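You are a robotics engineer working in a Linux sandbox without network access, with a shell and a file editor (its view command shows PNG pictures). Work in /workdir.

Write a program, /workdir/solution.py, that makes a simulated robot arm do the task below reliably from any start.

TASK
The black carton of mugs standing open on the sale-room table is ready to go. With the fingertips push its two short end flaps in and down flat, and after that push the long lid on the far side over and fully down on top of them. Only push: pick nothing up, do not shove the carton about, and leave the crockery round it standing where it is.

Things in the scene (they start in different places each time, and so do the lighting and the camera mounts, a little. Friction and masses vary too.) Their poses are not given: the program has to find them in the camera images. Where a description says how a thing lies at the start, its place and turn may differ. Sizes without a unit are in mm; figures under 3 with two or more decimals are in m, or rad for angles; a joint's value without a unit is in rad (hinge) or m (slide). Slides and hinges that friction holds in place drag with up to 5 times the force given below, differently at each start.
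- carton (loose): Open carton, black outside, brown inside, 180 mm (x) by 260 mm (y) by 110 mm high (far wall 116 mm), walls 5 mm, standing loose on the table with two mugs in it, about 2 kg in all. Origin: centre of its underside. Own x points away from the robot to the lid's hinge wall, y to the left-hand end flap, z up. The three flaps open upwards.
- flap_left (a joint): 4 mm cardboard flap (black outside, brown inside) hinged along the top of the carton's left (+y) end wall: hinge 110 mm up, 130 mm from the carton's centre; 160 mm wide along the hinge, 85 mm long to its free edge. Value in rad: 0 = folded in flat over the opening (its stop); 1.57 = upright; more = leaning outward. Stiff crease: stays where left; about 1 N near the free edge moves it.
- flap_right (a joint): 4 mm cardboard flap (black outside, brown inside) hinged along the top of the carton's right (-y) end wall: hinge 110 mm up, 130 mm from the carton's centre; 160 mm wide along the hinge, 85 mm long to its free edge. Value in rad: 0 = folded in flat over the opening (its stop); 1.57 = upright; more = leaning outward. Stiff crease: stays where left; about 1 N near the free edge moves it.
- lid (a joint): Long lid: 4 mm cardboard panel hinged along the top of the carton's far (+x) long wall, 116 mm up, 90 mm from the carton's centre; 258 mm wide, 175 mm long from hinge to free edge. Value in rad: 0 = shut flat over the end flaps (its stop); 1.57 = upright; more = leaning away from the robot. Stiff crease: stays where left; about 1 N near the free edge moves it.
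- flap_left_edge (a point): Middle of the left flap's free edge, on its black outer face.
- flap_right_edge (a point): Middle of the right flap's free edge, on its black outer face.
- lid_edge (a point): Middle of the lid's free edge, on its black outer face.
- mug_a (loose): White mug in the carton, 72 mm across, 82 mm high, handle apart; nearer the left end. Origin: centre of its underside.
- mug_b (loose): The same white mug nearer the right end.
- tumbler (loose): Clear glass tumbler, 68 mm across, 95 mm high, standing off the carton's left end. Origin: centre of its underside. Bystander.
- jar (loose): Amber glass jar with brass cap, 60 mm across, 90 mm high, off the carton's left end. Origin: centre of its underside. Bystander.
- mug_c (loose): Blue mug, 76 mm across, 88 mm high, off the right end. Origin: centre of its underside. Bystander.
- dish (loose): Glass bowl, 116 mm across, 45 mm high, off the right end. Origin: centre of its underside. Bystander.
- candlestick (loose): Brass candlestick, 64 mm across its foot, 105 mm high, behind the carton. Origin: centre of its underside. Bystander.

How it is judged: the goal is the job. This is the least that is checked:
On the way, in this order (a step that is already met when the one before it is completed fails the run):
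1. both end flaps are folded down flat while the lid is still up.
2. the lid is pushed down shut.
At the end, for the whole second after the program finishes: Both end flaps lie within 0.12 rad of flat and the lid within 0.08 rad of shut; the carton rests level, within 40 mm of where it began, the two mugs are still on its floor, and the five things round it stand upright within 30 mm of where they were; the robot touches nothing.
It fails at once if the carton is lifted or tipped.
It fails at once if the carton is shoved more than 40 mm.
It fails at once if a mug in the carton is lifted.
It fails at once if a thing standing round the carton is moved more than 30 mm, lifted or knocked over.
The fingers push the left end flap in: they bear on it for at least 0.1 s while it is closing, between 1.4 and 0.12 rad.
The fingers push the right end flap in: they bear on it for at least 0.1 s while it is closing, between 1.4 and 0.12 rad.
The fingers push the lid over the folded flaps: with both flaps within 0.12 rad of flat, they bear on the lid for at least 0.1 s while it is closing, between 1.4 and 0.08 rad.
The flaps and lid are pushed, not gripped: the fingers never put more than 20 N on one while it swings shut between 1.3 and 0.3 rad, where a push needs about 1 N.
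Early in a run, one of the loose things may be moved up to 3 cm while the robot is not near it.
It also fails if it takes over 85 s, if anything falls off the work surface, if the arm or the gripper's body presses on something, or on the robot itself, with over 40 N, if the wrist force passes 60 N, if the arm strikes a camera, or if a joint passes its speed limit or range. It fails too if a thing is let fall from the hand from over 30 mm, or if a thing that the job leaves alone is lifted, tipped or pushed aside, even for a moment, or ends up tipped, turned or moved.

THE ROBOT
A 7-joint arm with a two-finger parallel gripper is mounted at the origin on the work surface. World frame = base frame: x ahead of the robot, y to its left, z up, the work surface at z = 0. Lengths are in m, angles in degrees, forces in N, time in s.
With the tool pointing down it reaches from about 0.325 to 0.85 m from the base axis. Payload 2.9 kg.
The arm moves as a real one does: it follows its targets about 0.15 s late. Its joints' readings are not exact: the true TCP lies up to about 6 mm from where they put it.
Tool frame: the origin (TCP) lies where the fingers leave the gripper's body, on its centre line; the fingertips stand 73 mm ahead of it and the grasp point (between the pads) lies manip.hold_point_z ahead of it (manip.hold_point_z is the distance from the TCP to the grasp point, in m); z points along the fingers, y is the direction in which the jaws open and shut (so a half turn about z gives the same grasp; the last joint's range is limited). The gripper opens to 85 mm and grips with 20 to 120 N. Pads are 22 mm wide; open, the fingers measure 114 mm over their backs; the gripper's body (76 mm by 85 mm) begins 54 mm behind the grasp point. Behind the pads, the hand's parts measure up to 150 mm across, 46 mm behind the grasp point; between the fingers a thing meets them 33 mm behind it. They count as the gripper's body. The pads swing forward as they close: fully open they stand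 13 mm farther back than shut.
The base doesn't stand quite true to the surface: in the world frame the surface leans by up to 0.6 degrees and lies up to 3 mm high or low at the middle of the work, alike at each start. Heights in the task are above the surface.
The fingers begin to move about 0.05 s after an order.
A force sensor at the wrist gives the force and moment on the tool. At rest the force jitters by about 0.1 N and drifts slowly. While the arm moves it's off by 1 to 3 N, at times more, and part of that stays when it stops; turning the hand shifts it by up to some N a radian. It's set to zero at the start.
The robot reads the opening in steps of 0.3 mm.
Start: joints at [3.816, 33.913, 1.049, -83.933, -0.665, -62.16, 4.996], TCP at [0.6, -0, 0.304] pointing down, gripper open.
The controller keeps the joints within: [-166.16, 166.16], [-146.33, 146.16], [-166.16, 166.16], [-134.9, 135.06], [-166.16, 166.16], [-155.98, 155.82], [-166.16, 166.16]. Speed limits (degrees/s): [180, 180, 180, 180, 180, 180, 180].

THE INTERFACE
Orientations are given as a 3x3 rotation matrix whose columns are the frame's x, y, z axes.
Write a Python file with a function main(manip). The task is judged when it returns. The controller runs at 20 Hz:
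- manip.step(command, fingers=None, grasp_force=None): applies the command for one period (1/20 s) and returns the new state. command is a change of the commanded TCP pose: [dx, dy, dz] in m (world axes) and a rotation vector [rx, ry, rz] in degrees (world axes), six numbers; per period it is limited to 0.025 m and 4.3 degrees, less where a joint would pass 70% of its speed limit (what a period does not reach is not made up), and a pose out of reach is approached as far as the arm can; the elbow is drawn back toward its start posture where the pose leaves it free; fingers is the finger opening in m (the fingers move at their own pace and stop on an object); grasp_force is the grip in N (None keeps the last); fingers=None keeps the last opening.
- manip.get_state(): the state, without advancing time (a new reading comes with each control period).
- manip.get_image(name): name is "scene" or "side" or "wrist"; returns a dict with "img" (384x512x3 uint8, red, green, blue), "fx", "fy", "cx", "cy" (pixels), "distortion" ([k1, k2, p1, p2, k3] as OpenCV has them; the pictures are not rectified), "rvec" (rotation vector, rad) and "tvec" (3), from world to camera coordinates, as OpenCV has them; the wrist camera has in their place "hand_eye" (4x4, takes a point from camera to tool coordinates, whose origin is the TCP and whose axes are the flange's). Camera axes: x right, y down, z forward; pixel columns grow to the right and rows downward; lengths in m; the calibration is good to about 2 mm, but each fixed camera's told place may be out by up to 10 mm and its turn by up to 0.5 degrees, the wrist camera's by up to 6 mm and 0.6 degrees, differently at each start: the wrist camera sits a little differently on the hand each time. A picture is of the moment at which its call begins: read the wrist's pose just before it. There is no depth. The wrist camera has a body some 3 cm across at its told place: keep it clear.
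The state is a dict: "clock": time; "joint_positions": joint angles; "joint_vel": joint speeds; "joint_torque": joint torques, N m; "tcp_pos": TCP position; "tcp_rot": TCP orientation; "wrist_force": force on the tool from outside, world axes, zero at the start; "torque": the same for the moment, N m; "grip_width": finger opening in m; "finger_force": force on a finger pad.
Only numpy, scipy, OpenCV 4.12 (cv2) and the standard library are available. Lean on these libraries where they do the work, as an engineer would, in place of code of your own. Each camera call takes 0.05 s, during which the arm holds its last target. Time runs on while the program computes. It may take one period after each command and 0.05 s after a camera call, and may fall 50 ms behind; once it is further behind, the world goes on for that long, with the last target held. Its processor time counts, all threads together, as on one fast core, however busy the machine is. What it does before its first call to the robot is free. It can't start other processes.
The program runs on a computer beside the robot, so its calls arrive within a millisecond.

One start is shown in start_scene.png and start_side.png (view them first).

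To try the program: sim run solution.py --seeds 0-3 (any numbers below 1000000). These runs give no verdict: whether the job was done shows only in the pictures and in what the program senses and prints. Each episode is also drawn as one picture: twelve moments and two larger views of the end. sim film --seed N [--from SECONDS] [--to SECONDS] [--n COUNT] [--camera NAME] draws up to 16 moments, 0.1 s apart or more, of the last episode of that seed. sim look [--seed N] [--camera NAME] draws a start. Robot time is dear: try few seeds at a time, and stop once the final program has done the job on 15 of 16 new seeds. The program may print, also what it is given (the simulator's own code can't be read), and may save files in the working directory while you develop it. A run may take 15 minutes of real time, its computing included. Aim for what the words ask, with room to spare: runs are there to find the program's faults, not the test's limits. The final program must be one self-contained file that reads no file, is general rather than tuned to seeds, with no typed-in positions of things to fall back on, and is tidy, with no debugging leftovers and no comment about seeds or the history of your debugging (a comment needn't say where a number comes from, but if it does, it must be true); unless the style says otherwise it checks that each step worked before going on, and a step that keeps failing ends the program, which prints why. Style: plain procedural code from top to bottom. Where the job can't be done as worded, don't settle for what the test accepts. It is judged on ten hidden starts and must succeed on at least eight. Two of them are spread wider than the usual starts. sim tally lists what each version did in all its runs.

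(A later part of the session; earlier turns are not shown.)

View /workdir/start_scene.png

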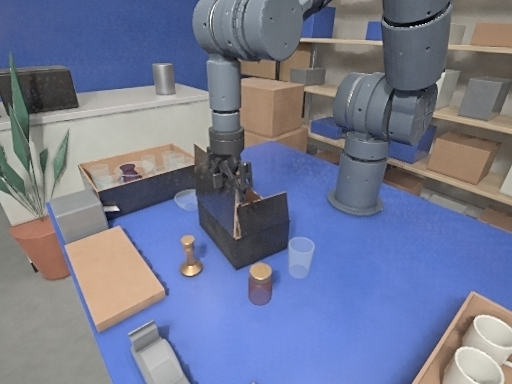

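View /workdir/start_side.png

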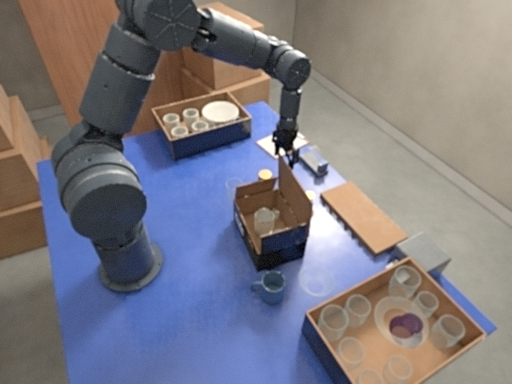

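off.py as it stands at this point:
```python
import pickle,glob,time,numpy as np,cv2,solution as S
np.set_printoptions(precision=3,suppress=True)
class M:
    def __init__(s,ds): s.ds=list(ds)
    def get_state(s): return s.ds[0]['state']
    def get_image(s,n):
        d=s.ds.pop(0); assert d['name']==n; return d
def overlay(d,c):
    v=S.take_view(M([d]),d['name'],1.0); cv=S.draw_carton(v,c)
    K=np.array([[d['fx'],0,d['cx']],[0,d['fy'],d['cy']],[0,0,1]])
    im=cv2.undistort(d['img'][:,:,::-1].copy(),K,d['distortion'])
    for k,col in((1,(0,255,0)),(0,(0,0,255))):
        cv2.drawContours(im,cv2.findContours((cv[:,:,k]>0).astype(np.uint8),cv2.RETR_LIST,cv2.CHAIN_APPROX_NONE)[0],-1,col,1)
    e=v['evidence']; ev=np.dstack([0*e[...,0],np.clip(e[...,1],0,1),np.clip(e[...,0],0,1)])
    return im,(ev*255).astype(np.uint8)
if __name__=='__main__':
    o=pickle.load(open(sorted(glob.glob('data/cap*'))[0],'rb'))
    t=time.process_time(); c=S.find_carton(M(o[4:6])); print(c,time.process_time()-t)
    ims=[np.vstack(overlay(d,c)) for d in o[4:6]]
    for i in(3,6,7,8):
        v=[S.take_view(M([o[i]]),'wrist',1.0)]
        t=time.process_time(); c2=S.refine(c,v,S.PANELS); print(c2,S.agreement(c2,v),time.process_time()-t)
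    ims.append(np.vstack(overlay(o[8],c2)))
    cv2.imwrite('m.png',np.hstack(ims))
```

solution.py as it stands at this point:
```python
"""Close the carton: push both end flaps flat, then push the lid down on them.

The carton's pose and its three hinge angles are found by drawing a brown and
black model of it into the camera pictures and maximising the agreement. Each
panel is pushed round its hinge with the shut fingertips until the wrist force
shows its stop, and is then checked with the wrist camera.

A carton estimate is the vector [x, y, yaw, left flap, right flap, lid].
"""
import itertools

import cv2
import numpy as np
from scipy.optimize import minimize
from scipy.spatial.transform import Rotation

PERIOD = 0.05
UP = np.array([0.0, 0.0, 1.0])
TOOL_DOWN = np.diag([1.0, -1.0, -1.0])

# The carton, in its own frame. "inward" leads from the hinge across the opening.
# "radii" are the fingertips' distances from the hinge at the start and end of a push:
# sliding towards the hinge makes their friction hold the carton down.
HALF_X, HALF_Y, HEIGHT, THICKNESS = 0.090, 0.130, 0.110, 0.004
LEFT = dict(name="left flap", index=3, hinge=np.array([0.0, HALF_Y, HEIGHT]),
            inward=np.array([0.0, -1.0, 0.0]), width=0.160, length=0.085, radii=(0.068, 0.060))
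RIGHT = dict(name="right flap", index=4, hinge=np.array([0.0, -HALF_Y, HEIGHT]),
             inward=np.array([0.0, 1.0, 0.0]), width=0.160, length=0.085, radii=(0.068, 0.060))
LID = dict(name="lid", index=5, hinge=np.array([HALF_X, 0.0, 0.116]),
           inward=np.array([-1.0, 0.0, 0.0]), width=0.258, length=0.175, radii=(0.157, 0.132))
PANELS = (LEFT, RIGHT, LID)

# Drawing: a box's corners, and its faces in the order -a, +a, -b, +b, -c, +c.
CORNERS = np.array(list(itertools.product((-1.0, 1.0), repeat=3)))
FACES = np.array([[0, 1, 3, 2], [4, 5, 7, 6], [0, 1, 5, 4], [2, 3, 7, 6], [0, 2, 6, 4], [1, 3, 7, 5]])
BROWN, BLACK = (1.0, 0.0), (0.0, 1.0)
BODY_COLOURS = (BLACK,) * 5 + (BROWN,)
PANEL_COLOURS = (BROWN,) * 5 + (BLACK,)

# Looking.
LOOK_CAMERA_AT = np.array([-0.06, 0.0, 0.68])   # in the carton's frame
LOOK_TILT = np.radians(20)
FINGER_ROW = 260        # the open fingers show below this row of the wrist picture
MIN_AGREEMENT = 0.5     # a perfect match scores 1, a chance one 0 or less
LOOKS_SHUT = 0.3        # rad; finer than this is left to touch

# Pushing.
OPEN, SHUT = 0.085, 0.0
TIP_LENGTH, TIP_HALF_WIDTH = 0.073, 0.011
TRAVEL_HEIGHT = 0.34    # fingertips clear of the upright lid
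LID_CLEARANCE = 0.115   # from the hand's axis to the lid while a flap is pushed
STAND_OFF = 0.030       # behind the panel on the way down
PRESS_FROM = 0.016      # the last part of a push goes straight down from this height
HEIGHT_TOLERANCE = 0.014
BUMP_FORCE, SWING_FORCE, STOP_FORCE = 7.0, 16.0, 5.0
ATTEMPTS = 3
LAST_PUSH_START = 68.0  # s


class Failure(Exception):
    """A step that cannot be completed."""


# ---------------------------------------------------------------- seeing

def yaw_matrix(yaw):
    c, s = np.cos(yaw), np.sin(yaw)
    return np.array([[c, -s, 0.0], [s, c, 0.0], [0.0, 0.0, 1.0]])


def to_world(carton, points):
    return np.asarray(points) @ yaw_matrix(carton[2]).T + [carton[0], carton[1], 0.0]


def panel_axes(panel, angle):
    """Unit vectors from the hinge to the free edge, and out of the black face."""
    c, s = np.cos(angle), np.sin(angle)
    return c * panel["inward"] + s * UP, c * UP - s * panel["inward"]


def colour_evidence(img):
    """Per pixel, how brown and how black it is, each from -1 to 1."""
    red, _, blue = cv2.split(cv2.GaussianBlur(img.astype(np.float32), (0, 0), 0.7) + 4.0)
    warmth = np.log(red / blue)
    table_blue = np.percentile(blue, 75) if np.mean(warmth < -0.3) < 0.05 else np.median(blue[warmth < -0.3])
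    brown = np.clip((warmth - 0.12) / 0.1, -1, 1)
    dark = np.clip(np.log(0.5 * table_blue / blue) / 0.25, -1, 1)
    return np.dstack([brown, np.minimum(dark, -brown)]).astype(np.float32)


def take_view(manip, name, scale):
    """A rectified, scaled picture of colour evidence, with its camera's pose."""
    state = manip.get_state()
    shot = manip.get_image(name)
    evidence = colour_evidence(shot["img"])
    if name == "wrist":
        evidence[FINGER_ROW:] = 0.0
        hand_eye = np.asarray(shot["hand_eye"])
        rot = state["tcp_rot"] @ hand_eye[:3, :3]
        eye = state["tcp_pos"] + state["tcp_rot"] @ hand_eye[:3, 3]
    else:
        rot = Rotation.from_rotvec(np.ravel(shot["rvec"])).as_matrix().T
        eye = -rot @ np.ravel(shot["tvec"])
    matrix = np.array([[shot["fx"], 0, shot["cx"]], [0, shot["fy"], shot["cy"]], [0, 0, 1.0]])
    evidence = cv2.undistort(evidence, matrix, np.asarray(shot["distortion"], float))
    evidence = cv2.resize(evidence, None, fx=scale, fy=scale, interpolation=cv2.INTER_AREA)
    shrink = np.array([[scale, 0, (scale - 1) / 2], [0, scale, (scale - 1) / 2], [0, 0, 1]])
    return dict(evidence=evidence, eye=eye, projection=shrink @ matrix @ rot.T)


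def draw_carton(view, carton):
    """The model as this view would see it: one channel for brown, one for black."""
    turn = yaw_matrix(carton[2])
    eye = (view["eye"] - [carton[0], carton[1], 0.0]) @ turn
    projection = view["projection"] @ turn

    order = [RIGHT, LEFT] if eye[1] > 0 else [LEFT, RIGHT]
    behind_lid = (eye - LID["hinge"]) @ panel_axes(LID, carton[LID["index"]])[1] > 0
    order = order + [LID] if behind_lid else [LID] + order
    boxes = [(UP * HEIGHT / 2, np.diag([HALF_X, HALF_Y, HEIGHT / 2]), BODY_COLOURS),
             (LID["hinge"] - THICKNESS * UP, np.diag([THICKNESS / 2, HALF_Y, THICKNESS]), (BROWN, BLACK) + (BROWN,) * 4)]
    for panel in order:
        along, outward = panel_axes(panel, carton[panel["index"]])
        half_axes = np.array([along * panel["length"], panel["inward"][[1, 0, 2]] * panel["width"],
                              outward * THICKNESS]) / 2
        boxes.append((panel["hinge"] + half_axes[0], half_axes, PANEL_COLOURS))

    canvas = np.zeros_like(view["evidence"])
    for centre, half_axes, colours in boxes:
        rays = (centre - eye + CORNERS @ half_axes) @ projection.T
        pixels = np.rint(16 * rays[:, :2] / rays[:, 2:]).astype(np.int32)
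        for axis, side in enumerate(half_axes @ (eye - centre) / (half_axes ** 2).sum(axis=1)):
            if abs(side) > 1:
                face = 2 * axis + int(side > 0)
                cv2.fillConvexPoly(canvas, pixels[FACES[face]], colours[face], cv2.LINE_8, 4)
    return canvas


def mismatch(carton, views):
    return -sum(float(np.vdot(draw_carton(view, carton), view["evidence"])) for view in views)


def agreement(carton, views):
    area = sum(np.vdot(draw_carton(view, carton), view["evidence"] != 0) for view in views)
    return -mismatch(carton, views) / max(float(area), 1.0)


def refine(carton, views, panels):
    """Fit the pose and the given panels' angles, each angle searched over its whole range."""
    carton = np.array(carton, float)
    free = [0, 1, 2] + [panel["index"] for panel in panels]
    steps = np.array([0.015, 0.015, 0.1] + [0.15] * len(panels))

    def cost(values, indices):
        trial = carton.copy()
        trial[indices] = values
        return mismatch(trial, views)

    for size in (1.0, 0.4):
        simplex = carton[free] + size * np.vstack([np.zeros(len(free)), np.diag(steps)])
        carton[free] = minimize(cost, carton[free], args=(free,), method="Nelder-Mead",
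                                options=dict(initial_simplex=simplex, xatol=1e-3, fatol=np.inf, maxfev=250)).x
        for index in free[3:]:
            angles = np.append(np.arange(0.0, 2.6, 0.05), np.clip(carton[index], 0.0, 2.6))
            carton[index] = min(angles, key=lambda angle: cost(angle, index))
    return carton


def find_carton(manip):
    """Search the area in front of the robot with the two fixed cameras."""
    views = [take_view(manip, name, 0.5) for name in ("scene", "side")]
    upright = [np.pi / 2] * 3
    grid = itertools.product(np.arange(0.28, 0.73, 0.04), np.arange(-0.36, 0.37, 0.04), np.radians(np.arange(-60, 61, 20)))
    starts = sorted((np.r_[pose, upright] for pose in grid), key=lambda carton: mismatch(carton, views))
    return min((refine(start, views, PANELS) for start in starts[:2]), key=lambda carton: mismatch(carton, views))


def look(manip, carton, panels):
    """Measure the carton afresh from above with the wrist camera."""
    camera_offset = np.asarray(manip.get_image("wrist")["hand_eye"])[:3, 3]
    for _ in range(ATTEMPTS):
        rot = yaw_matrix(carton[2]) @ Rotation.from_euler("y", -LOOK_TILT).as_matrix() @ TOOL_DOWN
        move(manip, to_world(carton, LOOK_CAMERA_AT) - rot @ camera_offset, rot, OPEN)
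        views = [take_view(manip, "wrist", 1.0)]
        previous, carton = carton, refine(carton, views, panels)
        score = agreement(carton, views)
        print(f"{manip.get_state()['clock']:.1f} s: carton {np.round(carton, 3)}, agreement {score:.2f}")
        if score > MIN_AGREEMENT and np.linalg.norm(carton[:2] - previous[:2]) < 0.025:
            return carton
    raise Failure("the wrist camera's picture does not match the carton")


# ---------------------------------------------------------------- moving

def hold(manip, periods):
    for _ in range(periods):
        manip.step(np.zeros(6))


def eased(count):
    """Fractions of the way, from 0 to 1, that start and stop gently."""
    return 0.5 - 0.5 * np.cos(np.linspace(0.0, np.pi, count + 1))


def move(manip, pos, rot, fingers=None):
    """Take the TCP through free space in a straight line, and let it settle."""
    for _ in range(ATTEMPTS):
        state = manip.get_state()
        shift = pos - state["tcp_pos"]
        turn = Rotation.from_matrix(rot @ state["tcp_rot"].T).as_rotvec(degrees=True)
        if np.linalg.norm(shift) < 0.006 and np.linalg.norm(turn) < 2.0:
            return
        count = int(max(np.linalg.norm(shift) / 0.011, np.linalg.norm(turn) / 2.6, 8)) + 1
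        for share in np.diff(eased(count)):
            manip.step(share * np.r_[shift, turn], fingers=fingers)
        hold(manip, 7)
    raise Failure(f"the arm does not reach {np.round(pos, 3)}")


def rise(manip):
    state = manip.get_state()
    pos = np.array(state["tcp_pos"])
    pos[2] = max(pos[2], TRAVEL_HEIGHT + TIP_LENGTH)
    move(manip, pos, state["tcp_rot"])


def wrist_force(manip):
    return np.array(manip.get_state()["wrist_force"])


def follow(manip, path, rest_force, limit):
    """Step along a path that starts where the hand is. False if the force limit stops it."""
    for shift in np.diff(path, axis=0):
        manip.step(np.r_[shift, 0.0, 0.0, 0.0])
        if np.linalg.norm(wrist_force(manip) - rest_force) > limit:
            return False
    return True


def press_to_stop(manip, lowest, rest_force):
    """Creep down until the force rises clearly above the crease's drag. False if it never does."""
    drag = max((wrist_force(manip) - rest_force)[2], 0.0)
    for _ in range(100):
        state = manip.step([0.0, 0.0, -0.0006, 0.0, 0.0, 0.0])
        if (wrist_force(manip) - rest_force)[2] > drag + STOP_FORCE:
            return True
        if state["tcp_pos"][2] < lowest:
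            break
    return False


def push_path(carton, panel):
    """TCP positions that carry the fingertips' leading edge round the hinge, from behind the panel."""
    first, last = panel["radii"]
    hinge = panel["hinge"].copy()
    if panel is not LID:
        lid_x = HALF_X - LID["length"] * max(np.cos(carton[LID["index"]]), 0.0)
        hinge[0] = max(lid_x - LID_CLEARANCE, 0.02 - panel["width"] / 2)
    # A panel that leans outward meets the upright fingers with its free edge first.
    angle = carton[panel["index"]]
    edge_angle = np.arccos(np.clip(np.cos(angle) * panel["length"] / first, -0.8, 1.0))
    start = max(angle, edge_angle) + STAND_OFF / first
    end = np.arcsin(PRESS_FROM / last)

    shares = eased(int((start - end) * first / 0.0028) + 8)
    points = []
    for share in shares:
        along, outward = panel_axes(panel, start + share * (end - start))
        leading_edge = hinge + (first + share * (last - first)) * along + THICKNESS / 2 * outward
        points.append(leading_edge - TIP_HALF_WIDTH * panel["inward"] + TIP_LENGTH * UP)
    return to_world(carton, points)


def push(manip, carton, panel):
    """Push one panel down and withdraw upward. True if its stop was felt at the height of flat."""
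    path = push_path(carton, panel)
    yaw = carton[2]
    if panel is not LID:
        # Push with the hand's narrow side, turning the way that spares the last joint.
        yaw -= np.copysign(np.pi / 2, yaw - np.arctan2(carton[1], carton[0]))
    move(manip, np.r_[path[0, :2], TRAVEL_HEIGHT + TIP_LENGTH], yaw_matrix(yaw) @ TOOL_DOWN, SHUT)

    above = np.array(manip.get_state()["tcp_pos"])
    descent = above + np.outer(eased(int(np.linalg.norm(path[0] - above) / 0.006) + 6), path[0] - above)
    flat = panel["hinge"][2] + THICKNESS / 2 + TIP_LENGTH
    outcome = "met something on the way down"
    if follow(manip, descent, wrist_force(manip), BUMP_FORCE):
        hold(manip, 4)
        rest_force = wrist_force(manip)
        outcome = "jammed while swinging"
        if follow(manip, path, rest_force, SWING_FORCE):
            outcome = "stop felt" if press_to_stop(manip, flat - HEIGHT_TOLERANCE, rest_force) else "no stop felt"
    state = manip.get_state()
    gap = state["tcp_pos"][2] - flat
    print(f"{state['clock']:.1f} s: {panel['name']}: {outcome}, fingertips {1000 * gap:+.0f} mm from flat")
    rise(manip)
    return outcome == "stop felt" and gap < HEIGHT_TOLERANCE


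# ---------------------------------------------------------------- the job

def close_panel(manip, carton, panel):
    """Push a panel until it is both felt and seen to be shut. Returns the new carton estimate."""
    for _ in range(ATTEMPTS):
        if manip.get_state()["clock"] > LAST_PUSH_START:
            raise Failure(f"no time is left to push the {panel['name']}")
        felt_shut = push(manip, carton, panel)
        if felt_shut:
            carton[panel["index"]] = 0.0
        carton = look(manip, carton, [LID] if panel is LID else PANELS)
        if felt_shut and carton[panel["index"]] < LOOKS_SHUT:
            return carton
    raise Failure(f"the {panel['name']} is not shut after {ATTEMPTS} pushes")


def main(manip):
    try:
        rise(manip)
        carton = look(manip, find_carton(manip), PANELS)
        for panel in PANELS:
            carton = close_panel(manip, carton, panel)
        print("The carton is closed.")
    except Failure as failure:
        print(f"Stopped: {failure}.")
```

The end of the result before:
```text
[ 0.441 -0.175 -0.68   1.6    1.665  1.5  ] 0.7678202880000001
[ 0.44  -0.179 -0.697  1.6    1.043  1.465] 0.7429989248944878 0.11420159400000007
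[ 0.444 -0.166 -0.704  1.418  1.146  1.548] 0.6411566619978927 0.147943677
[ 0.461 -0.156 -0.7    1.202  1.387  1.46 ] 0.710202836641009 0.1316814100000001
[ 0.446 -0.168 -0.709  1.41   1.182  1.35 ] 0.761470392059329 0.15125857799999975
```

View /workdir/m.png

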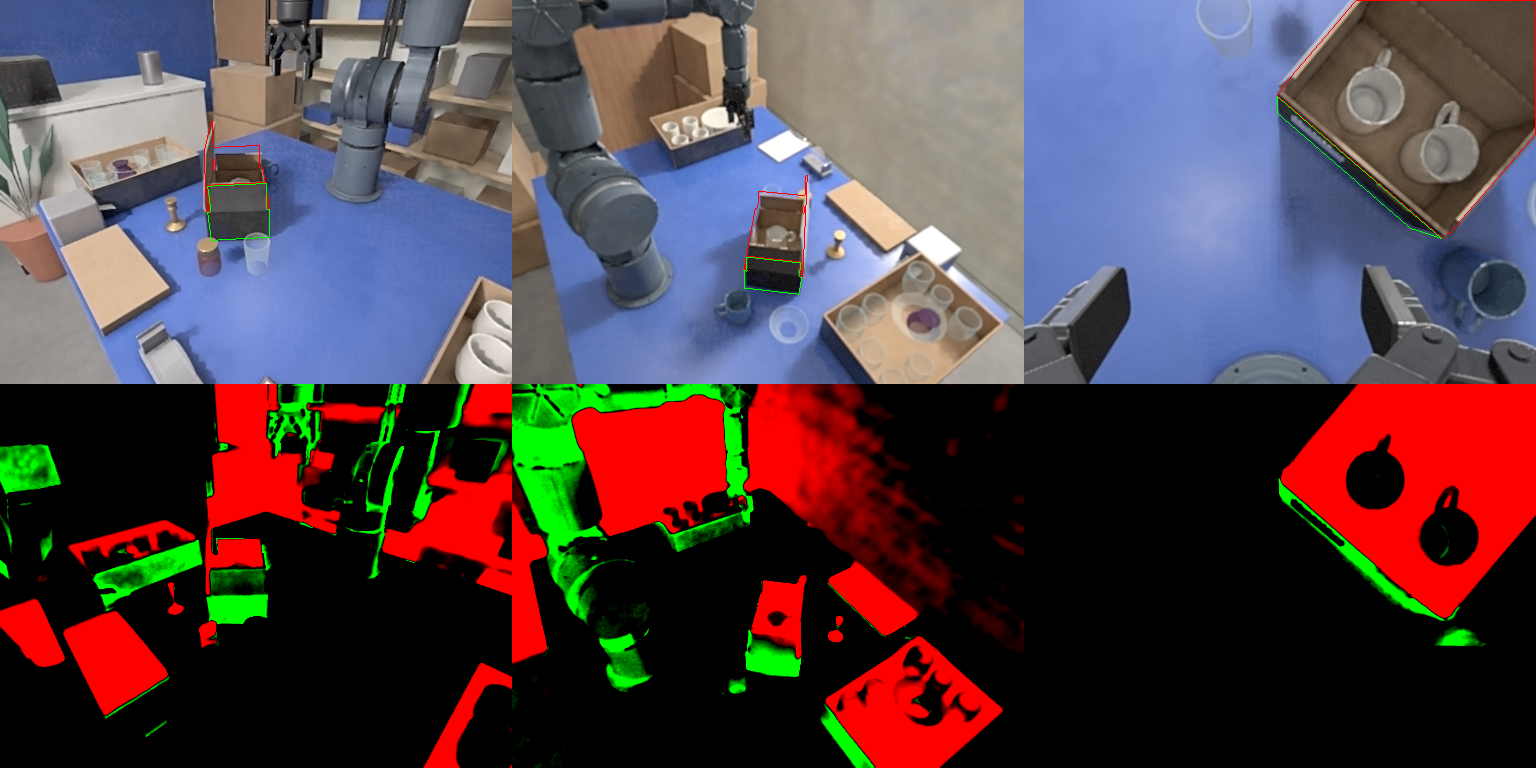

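```bash
cd /workdir; cat > tail.txt <<'E'

_main=main
def main(manip):
    import pickle,time
    log=dict(img=[],st=[])
    class W:
        def get_state(s): return manip.get_state()
        def step(s,c,**k):
            r=manip.step(c,**k); log['st'].append(r); return r
        def get_image(s,n):
            st=manip.get_state(); d=manip.get_image(n); log['img'].append(dict(d,name=n,state=st)); return d
    try:
        _main(W())
    finally:
        W().get_image('scene');W().get_image('side')
        pickle.dump(log,open(f'/workdir/data/run_{time.time_ns()}.pkl','wb'))
E
cat solution.py tail.txt > dev.py; sim run dev.py --seeds 3-4
```

```text
seed 3: ran (17.47 s, 1.23 s of it while the program computed)
  peaks (forces smoothed over 0.04 s; joint_speed as a share of its limit): {'wrist_N': 21.74, 'joint_speed': 0.52}
  printed:
    3.8 s: carton [ 0.448 -0.169 -0.706  1.391  1.175  1.454], agreement 0.71
    11.2 s: left flap: stop felt, fingertips +5 mm from flat
    15.8 s: carton [ 0.449 -0.168 -0.698  0.05   1.188  1.454], agreement 0.45
    15.9 s: carton [ 0.448 -0.167 -0.695  0.149  1.184  1.46 ], agreement 0.45
    16.1 s: carton [ 0.447 -0.168 -0.696  0.159  1.176  1.456], agreement 0.45
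    Stopped: the wrist camera's picture does not match the carton.
seed 4: ran (42.34 s, 1.14 s of it while the program computed)
  peaks (forces smoothed over 0.04 s; joint_speed as a share of its limit): {'wrist_N': 24.31, 'joint_speed': 0.62}
  printed:
    3.6 s: carton [ 0.521 -0.027  0.511  1.491  1.543  1.518], agreement 0.70
    11.1 s: left flap: stop felt, fingertips +4 mm from flat
    15.6 s: carton [ 0.521 -0.03   0.526  0.082  1.512  1.527], agreement 0.69
    23.8 s: right flap: stop felt, fingertips +6 mm from flat
    28.3 s: carton [ 0.519 -0.03   0.518  0.06   0.041  1.542], agreement 0.54
    37.3 s: lid: stop felt, fingertips +5 mm from flat
    40.0 s: carton [ 0.513 -0.034  0.503  0.06   0.041  0.   ], agreement -0.41
    40.9 s: carton [ 0.511 -0.036  0.502  0.06   0.041  0.   ], agreement -0.41
    40.9 s: carton [ 0.51  -0.034  0.491  0.06   0.041  0.   ], agreement -0.41
    Stopped: the wrist camera's picture does not match the carton.
seed 3 drawn, picture: /workdir/pics/film_3_3.png
seed 4 drawn, picture: /workdir/pics/film_3_4.png
2 run
```

```bash
cd /workdir; cat > showrun.py <<'E'
import pickle,glob,sys,numpy as np,cv2
fs=sorted(glob.glob('data/run*'))[int(sys.argv[1]):int(sys.argv[2]) or None]
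rows=[]
for f in fs:
    L=pickle.load(open(f,'rb')); ims=[];last=-9
    w=[d for d in L['img'] if d['name']=='wrist' and d['state']['grip_width']>0.07 and d['state']['tcp_pos'][2]>0.5]
    for d in w:
        if d['state']['clock']-last>3: ims.append(d['img'][:290,60:452,::-1]); last=d['state']['clock']
    ims=(ims+[ims[0]*0]*4)[:4]; rows.append(np.hstack(ims))
cv2.imwrite('m.png',np.vstack(rows))
E
python3 showrun.py 0 0
python3 - <<'E'
import pickle,glob,numpy as np
np.set_printoptions(precision=3,suppress=True,linewidth=150)
L=pickle.load(open(sorted(glob.glob('/workdir/data/run*'))[1],'rb'))
for i,s in enumerate(L['st']):
    t=s['clock']
    if (7<t<11.8 or 31.5<t<38) and (i%2==0 or 10.5<t<11.6): print(round(t,2),s['tcp_pos'],np.round(s['wrist_force'],1))
E
```

View /workdir/m.png

View /workdir/pics/film_3_4.png

```text
7.1 [0.412 0.103 0.268] [-0.4  1.8 -0.5]
7.2 [0.412 0.103 0.258] [-0.3  1.9 -0.5]
7.3 [0.411 0.103 0.251] [0.7 1.9 0.1]
7.4 [0.411 0.103 0.247] [-0.1  2.  -0.2]
7.5 [0.411 0.103 0.245] [-0.1  2.  -0.1]
7.6 [0.41  0.102 0.245] [-0.1  2.1  0.1]
7.7 [0.41  0.102 0.245] [ 0.1  2.1 -0.1]
7.8 [0.409 0.101 0.245] [ 0.3  2.1 -0.3]
7.9 [0.409 0.1   0.244] [ 0.3  2.3 -0.2]
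8.0 [0.411 0.099 0.245] [-0.2  2.9 -0. ]
8.1 [0.415 0.099 0.246] [-0.3  2.2 -0.4]
8.2 [0.416 0.095 0.247] [-0.2  1.6 -0.2]
8.3 [0.419 0.09  0.248] [0.  2.6 0.4]
8.4 [0.421 0.084 0.248] [-0.8  2.3 -0.3]
8.5 [0.424 0.079 0.248] [-3.   5.1  4. ]
8.6 [0.427 0.073 0.247] [-2.2  4.5  4.1]
8.7 [0.43  0.067 0.246] [-0.3  5.1  4.9]
8.8 [0.433 0.061 0.243] [1.5 5.7 4.9]
8.9 [0.435 0.056 0.24 ] [1.7 6.6 4.3]
9.0 [0.438 0.05  0.236] [0.4 3.2 5.6]
9.1 [0.44  0.045 0.232] [0.8 2.7 6.9]
9.2 [0.442 0.041 0.227] [0.2 2.6 6.9]
9.3 [0.444 0.038 0.223] [1.4 1.2 6.6]
9.4 [0.446 0.035 0.218] [1.1 1.  6.4]
9.5 [0.447 0.032 0.214] [1.1 0.3 6.1]
9.6 [0.448 0.031 0.21 ] [ 0.7 -0.3  6. ]
9.7 [0.449 0.03  0.207] [ 0.2 -1.1  5.8]
9.8 [0.449 0.029 0.204] [-0.1 -1.6  5.5]
9.9 [0.45  0.029 0.202] [-1.1 -1.1  5.1]
10.0 [0.45  0.028 0.2  ] [-2.4 -1.2  4.7]
10.1 [0.451 0.029 0.2  ] [-3.8  0.4  4.1]
10.2 [0.451 0.029 0.199] [-3.9  1.5  4.1]
10.3 [0.452 0.029 0.198] [-3.9  1.6  3.7]
10.4 [0.452 0.028 0.197] [-4.7  2.1  3.7]
10.5 [0.453 0.028 0.196] [-4.9  1.8  3.7]
10.55 [0.453 0.028 0.195] [-4.4  1.8  3.9]
10.6 [0.453 0.028 0.195] [-3.9  0.1  3.8]
10.65 [0.453 0.029 0.194] [-3.3 -0.2  4. ]
10.7 [0.453 0.029 0.194] [-1.7 -1.4  4.4]
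10.75 [0.453 0.029 0.193] [-0.3 -2.3  4.3]
10.8 [0.453 0.029 0.192] [ 0.8 -2.4  4.6]
10.85 [0.453 0.029 0.192] [ 1.3 -1.9  4.6]
10.9 [0.453 0.029 0.191] [ 1.6 -1.8  4.8]
10.95 [0.453 0.03  0.19 ] [ 2.7 -1.7  5. ]
11.0 [0.453 0.03  0.19 ] [ 3.2 -1.6  5.1]
11.05 [0.453 0.03  0.189] [ 1.6 -0.9 15. ]
11.1 [0.453 0.03  0.189] [ 0.5 -0.5 20.9]
11.15 [0.453 0.03  0.189] [-0.1  0.6 26.5]
11.2 [0.453 0.03  0.189] [ 0.7  0.7 22.3]
11.25 [0.453 0.03  0.189] [ 1.3  1.3 20.4]
11.3 [0.453 0.03  0.189] [7.6 0.4 5.6]
11.35 [0.447 0.03  0.191] [-2.3  1.7 -3.1]
11.4 [0.444 0.03  0.197] [-1.3  2.5 -2.1]
11.45 [0.444 0.031 0.207] [ 0.3  3.1 -1.6]
11.5 [0.445 0.031 0.219] [ 1.4  2.3 -2.1]
11.55 [0.446 0.031 0.233] [-0.2  2.8 -1. ]
11.6 [0.446 0.031 0.248] [-0.5  2.4 -1.5]
11.7 [0.447 0.032 0.281] [ 0.1  2.4 -1.3]
31.59 [0.626 0.031 0.345] [ 0.8 -1.  -0.4]
31.69 [0.624 0.03  0.343] [ 0.7 -0.5 -0.2]
31.79 [0.622 0.028 0.345] [ 0.6 -0.5 -0.3]
31.89 [0.619 0.027 0.347] [ 1.  -0.5 -0.4]
31.99 [0.616 0.025 0.348] [ 1.3 -1.1  0.2]
32.09 [0.612 0.023 0.348] [ 0.7 -1.   0.1]
32.19 [0.608 0.021 0.348] [ 1.  -0.4 -0.4]
32.29 [0.604 0.019 0.347] [ 1.1 -0.8 -0.3]
32.39 [0.599 0.017 0.347] [ 1.8 -0.3  0.8]
32.49 [0.594 0.014 0.346] [ 1.1 -0.6  0.5]
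32.59 [0.589 0.011 0.345] [ 0.7 -0.3  1.2]
32.69 [0.584 0.009 0.343] [ 1.4 -0.3  1. ]
32.79 [0.578 0.006 0.341] [1.4 0.2 1.7]
32.89 [0.573 0.002 0.339] [0.9 0.1 0.6]
32.99 [ 0.567 -0.002  0.336] [0.7 0.  0.9]
33.09 [ 0.562 -0.006  0.333] [ 0.5 -0.1  1.3]
33.19 [ 0.556 -0.009  0.33 ] [1.  0.1 0.7]
33.29 [ 0.55  -0.013  0.326] [ 1.6 -1.   1.8]
33.39 [ 0.545 -0.016  0.322] [ 1.1 -1.   0.5]
33.49 [ 0.54  -0.019  0.317] [0.1 0.  1.1]
33.59 [ 0.535 -0.021  0.313] [ 0.1 -0.6  0.8]
33.69 [ 0.53  -0.024  0.307] [ 1.2 -0.7  2.1]
33.79 [ 0.525 -0.027  0.302] [ 1.1 -0.2  1.1]
33.89 [ 0.521 -0.029  0.297] [ 1.1 -0.3  0.9]
33.99 [ 0.517 -0.031  0.293] [ 0.7 -0.8  0.8]
34.09 [ 0.514 -0.033  0.288] [ 0.6 -0.2  0.2]
34.19 [ 0.511 -0.035  0.284] [ 0.5 -0.5  1.1]
34.29 [ 0.508 -0.037  0.277] [ 0.4 -1.1  1.2]
34.39 [ 0.505 -0.038  0.27 ] [ 0.  -1.6  1.1]
34.49 [ 0.503 -0.04   0.263] [ 0.5 -1.5  1.1]
34.59 [ 0.501 -0.041  0.257] [ 0.8 -1.1  1.5]
34.69 [ 0.499 -0.042  0.251] [ 0.7 -0.9  1.1]
34.79 [ 0.498 -0.043  0.246] [ 0.1 -0.2  0.9]
34.89 [ 0.496 -0.043  0.241] [ 0.5 -1.2  1. ]
34.99 [ 0.495 -0.044  0.237] [ 0.6 -1.2  1.3]
35.09 [ 0.495 -0.044  0.233] [ 0.5 -1.2  1.1]
35.19 [ 0.494 -0.045  0.229] [ 0.2 -1.1  1. ]
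35.29 [ 0.494 -0.045  0.225] [ 0.3 -1.   0.8]
35.39 [ 0.493 -0.045  0.222] [-0.2 -0.9  0.7]
35.49 [ 0.493 -0.045  0.219] [-0.  -0.5  0.9]
35.59 [ 0.493 -0.046  0.217] [ 0.3 -0.5  0.8]
35.69 [ 0.493 -0.046  0.215] [ 0.3 -0.4  0.6]
35.79 [ 0.493 -0.046  0.213] [ 0.6 -0.1  0.7]
35.89 [ 0.493 -0.046  0.212] [ 0.5 -0.   0.8]
35.99 [ 0.493 -0.046  0.212] [ 0.6 -0.1  0.6]
36.09 [ 0.493 -0.047  0.211] [0.5 0.4 0.9]
36.19 [ 0.493 -0.047  0.21 ] [0.8 0.2 0.6]
36.29 [ 0.493 -0.047  0.209] [0.9 0.2 1.1]
36.39 [ 0.493 -0.047  0.208] [ 0.6 -1.1  0.7]
36.49 [ 0.493 -0.046  0.207] [ 0.7 -1.4  0.7]
36.59 [ 0.493 -0.046  0.205] [ 0.5 -1.3  0.8]
36.69 [ 0.493 -0.045  0.204] [ 0.5 -1.2  0.8]
36.79 [ 0.493 -0.045  0.203] [ 0.5 -1.2  0.9]
36.89 [ 0.493 -0.045  0.202] [ 0.6 -1.2  0.5]
36.99 [ 0.493 -0.045  0.201] [ 0.6 -1.5  0.5]
37.09 [ 0.493 -0.045  0.199] [ 0.7 -1.3  0.4]
37.19 [ 0.493 -0.045  0.198] [ 0.5 -1.2  0.3]
37.29 [ 0.493 -0.045  0.197] [-0.2 -1.2  0.6]
37.39 [ 0.493 -0.045  0.196] [-1.9  0.8 12. ]
37.49 [ 0.493 -0.045  0.196] [-1.9  1.5 14.2]
37.59 [ 0.492 -0.045  0.197] [ 4.8 -0.1 -0.4]
37.69 [ 0.486 -0.045  0.206] [ 0.3 -0.4 -2.3]
37.79 [ 0.487 -0.044  0.229] [ 1.1 -0.4 -0.4]
37.89 [ 0.489 -0.043  0.259] [ 0.4 -1.  -0.8]
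37.99 [ 0.49  -0.043  0.293] [ 0.8 -1.2 -0.6]
```

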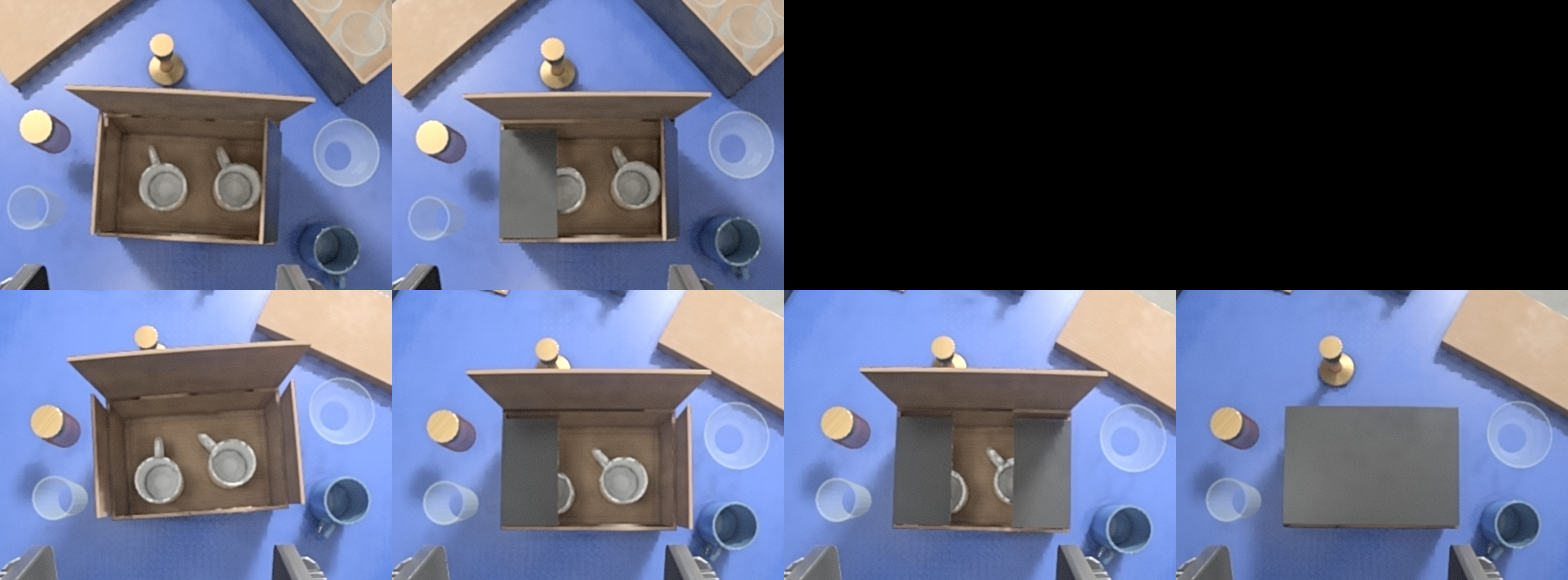

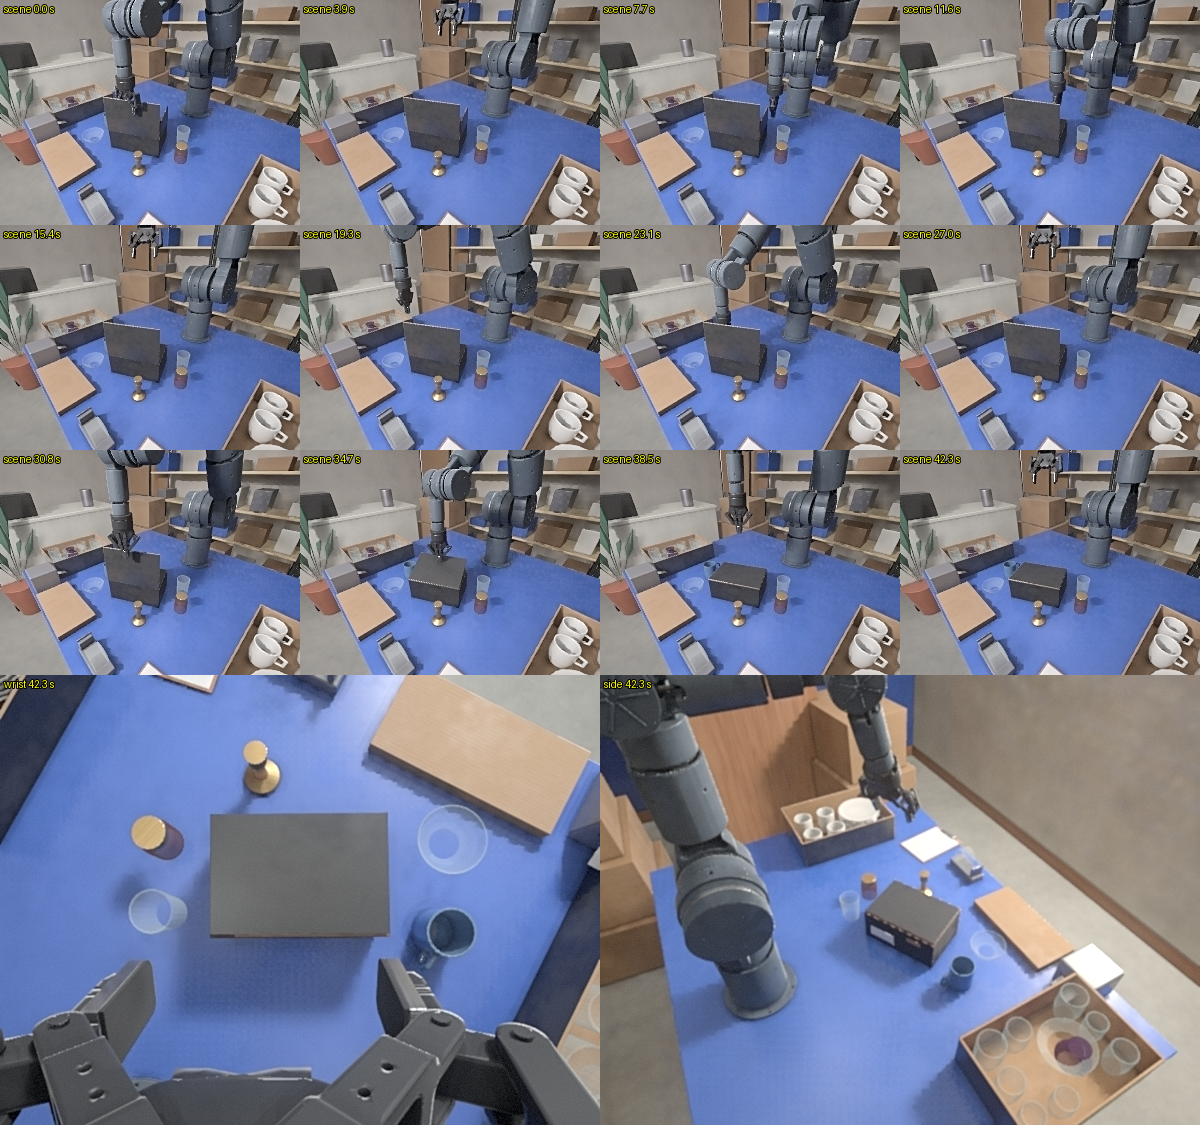

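```bash
cd /workdir; for s in 6 14 17 21 9 22; do sim look --seed $s --camera scene >/dev/null; sim look --seed $s --camera wrist >/dev/null; done; cat > ev.py <<'E'
import cv2,numpy as np
def ev(img):
    red,_,blue=cv2.split(cv2.GaussianBlur(img.astype(np.float32),(0,0),0.7)+4.0)
    w=np.log(red/blue); t=w<-0.3
    print(round(t.mean(),2),np.round(np.percentile(w[t],[10,50,90]),2),np.round(np.percentile(blue[t],[10,50,90])),np.round(np.percentile(w[w>0.1],[10,50,90]),2))
    tb=np.median(blue[t])
    brown=np.clip((w-0.14)/0.1,-1,1)
    dark=np.clip(np.log(0.45*tb/blue)/0.25,-1,1)
    grey=np.minimum(np.clip((w+0.3)/0.1,-1,1),np.clip(np.log(0.9*tb/blue)/0.15,-1,1))
    k=np.minimum(np.maximum(dark,grey),-brown)
    return (np.dstack([0*k,np.clip(k,0,1),np.clip(brown,0,1)])*255).astype(np.uint8)
rows=[]
for i,s in enumerate([6,14,17,21,9,22]):
    ims=[cv2.imread(f'pics/look_{j}.png') for j in (s+9,33+2*i,34+2*i)]
    rows.append(np.hstack([x for im in ims for x in(im,ev(im[:,:,::-1]))]))
cv2.imwrite('m.png',cv2.resize(np.vstack(rows),None,fx=.62,fy=.62,interpolation=cv2.INTER_AREA))
E
python3 ev.py
```

View /workdir/m.png

```text
0.27 [-0.76 -0.59 -0.4 ] [ 31.  93. 112.] [0.14 0.24 0.7 ]
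0.38 [-0.76 -0.68 -0.53] [148. 198. 230.] [0.14 0.32 0.39]
0.66 [-0.67 -0.6  -0.43] [185. 218. 233.] [0.21 0.44 0.52]
0.3 [-0.85 -0.71 -0.5 ] [ 40. 101. 123.] [0.14 0.23 0.65]
0.32 [-0.74 -0.66 -0.41] [112. 203. 245.] [0.13 0.28 0.42]
0.74 [-0.72 -0.66 -0.45] [134. 203. 210.] [0.14 0.39 0.47]
0.3 [-0.83 -0.64 -0.4 ] [ 35.  89. 117.] [0.11 0.18 0.59]
0.35 [-0.74 -0.68 -0.43] [102. 194. 211.] [0.14 0.32 0.4 ]
0.68 [-0.68 -0.59 -0.35] [113. 224. 242.] [0.11 0.39 0.47]
0.29 [-0.75 -0.58 -0.41] [ 34.  96. 114.] [0.14 0.22 0.67]
0.41 [-0.74 -0.66 -0.42] [107. 183. 212.] [0.12 0.3  0.46]
0.7 [-0.63 -0.58 -0.38] [ 96. 209. 214.] [0.12 0.39 0.51]
0.46 [-0.7  -0.58 -0.46] [128. 169. 230.] [0.11 0.28 0.53]
0.35 [-0.83 -0.72 -0.42] [ 29.  93. 115.] [0.14 0.34 0.52]
0.58 [-0.64 -0.58 -0.43] [185. 211. 221.] [0.17 0.37 0.42]
0.3 [-0.7  -0.61 -0.4 ] [ 84. 190. 220.] [0.13 0.18 0.51]
0.32 [-0.76 -0.71 -0.41] [126. 200. 220.] [0.11 0.27 0.35]
0.63 [-0.7  -0.61 -0.37] [131. 213. 233.] [0.23 0.42 0.62]
```

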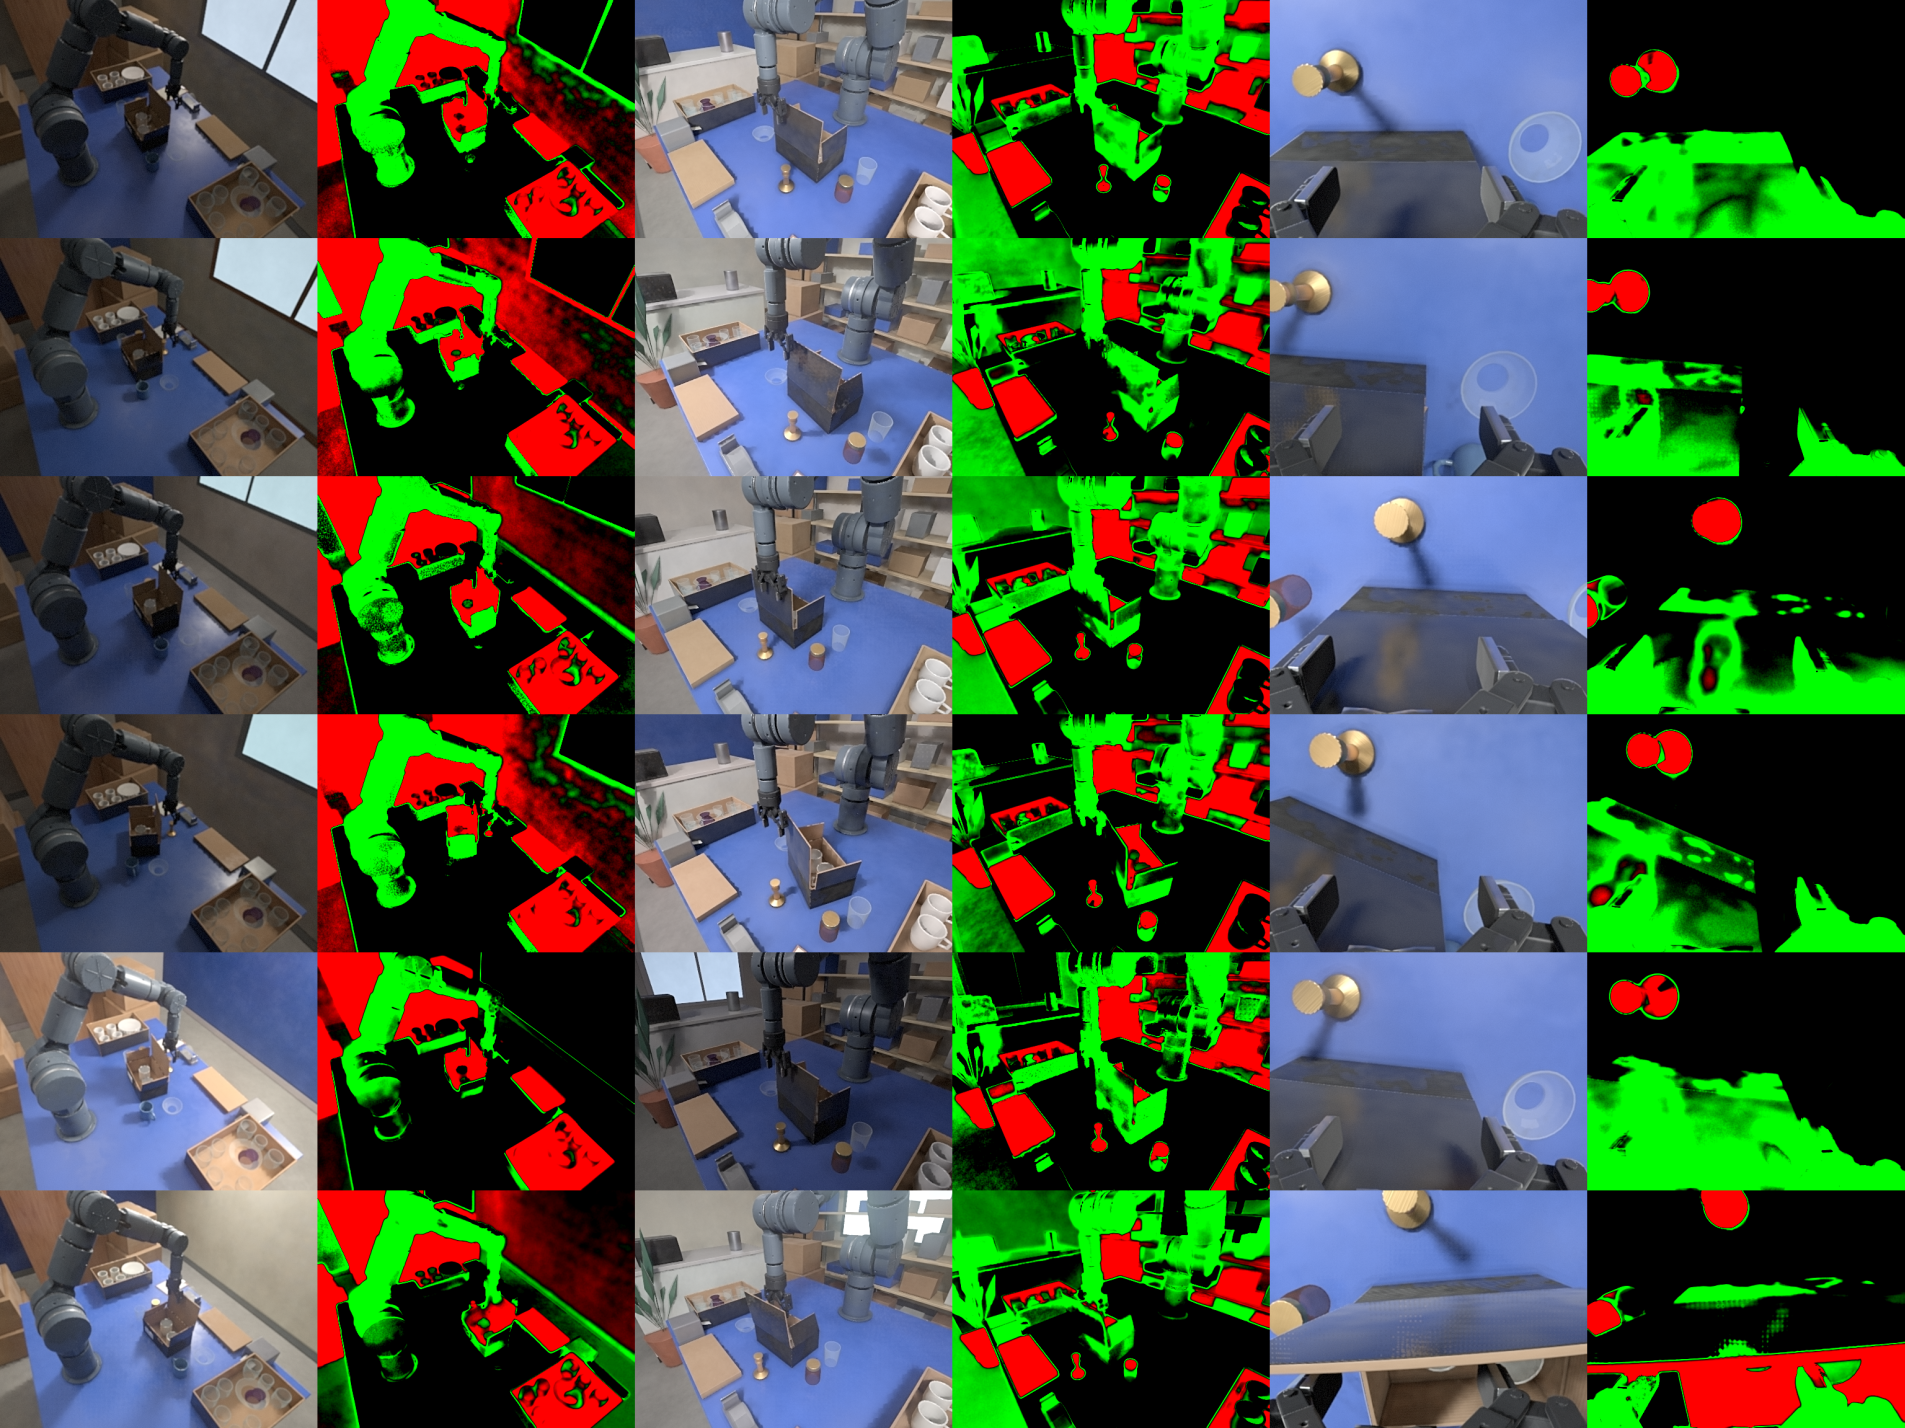

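```bash
cd /workdir; python3 - <<'E'
s=open('solution.py').read()
def rep(a,b):
    global s
    assert s.count(a)==1,a
    s=s.replace(a,b)
a=s.index('def colour_evidence'); b=s.index('def take_view')
s=s[:a]+'''def colour_evidence(img):
    """Per pixel, how well brown and how well black fits it: 1 for that colour, -1 for the table."""
    red, _, blue = cv2.split(cv2.GaussianBlur(img.astype(np.float32), (0, 0), 0.7) + 4.0)
    warmth = np.log(red / blue)
    table_level = np.median(blue[warmth <= np.percentile(warmth, 25)])
    brown = np.clip((warmth - 0.04) / 0.2, 0, 1)
    # The glossy black looks anything from grey to navy: less blue or darker than the table.
    carton = np.clip(0.5 + 5.0 * (warmth + 0.42) + 2.5 * np.log(0.55 * table_level / blue), brown, 1)
    table = 1 - carton
    black = carton - brown
    return np.dstack([brown - table - black / 2, black - table - brown / 2]).astype(np.float32)


'''+s[b:]
rep('''boxes.append((panel["hinge"] + half_axes[0], half''','''boxes.append((panel["hinge"] + half_axes[0] + half_axes[2], half''')
rep("* along + THICKNESS / 2 * outward","* along + THICKNESS * outward")
rep('flat = panel["hinge"][2] + THICKNESS / 2 +','flat = panel["hinge"][2] + THICKNESS +')
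rep('''def rise(manip):
    state''','''def rise(manip):
    """Lift the fingertips straight up to travelling height, gently at first."""
    for step in np.linspace(0.0003, 0.003, 10):
        manip.step([0.0, 0.0, step, 0.0, 0.0, 0.0])
    hold(manip, 3)
    state''')
rep('''    for _ in range(100):
        state = manip.step([0.0, 0.0, -0.0006,''','''    for _ in range(120):
        state = manip.step([0.0, 0.0, -0.00035,''')
rep("PRESS_FROM = 0.016 ","PRESS_FROM = 0.014 ")
rep('''def look(manip''','''def fixed_camera_position(manip, carton):
    """Where the fixed cameras put the carton: biased by their mounts, but good for seeing it move."""
    return refine(carton, [take_view(manip, name, 1.0) for name in ("scene", "side")], [])[:2]


def look(manip''')
rep('''    move(manip, np.r_[path[0, :2], TRAVEL_HEIGHT + TIP_LENGTH], yaw_matrix(yaw) @ TOOL_DOWN, SHUT)
''','''    seen_at = fixed_camera_position(manip, carton)
    move(manip, np.r_[path[0, :2], TRAVEL_HEIGHT + TIP_LENGTH], yaw_matrix(yaw) @ TOOL_DOWN, SHUT)
    moved = np.linalg.norm(fixed_camera_position(manip, carton) - seen_at)
    print("moved", moved)
    if moved > MOVED_LIMIT:
        print(f"The carton has moved {1000 * moved:.0f} mm since it was measured.")
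        return False
''')
rep('''LOOKS_SHUT =''','''MOVED_LIMIT = 0.010     # a carton that has moved farther is measured again
LOOKS_SHUT =''')
rep("np.linalg.norm(path[0] - above) / 0.006) + 6","np.linalg.norm(path[0] - above) / 0.005) + 12")
open('solution.py','w').write(s)
E
cat > off2.py <<'E'
import sys
from off import *
fs=sorted(glob.glob('data/run*'))[int(sys.argv[1]):int(sys.argv[2]) or None]
rows=[]
for f in fs:
    L=pickle.load(open(f,'rb'))['img']
    c=S.find_carton(M(L[:2])); print('coarse',c)
    ims=[overlay(d,c)[0][70:330,130:390] for d in L[:2]]
    W=[];last=-9
    for d in L:
        if d['name']=='wrist' and d['state']['grip_width']>0.07 and d['state']['tcp_pos'][2]>0.5:
            if d['state']['clock']-last>6: W.append(d)
            else: W[-1]=d
            last=d['state']['clock']
    for k,d in enumerate(W[:4]):
        if k: c[2+k]=0
        v=[S.take_view(M([d]),'wrist',1.0)]; c=S.refine(c,v,S.PANELS if k<3 else [S.LID]); print(c,round(S.agreement(c,v),2))
        ims.append(overlay(d,c)[0][20:280,90:420])
    r=np.hstack(ims); rows.append(np.pad(r,((0,0),(0,1840-r.shape[1]),(0,0))))
cv2.imwrite('m.png',np.vstack(rows))
E
python3 off2.py 0 0
```

View /workdir/m.png

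```text
coarse [ 0.446 -0.168 -0.684  1.33   1.584  1.466]
[ 0.453 -0.162 -0.708  1.282  1.245  1.445] 0.76
[ 0.448 -0.165 -0.695  0.     1.177  1.46 ] 0.74
coarse [ 0.509 -0.043  0.473  1.488  1.507  1.484]
[ 0.525 -0.035  0.523  1.575  1.428  1.515] 0.74
[ 0.521 -0.031  0.525  0.     1.488  1.525] 0.75
[ 0.518 -0.031  0.512  0.     0.     1.534] 0.75
[ 0.516 -0.031  0.502  0.     0.     0.   ] 0.93
```

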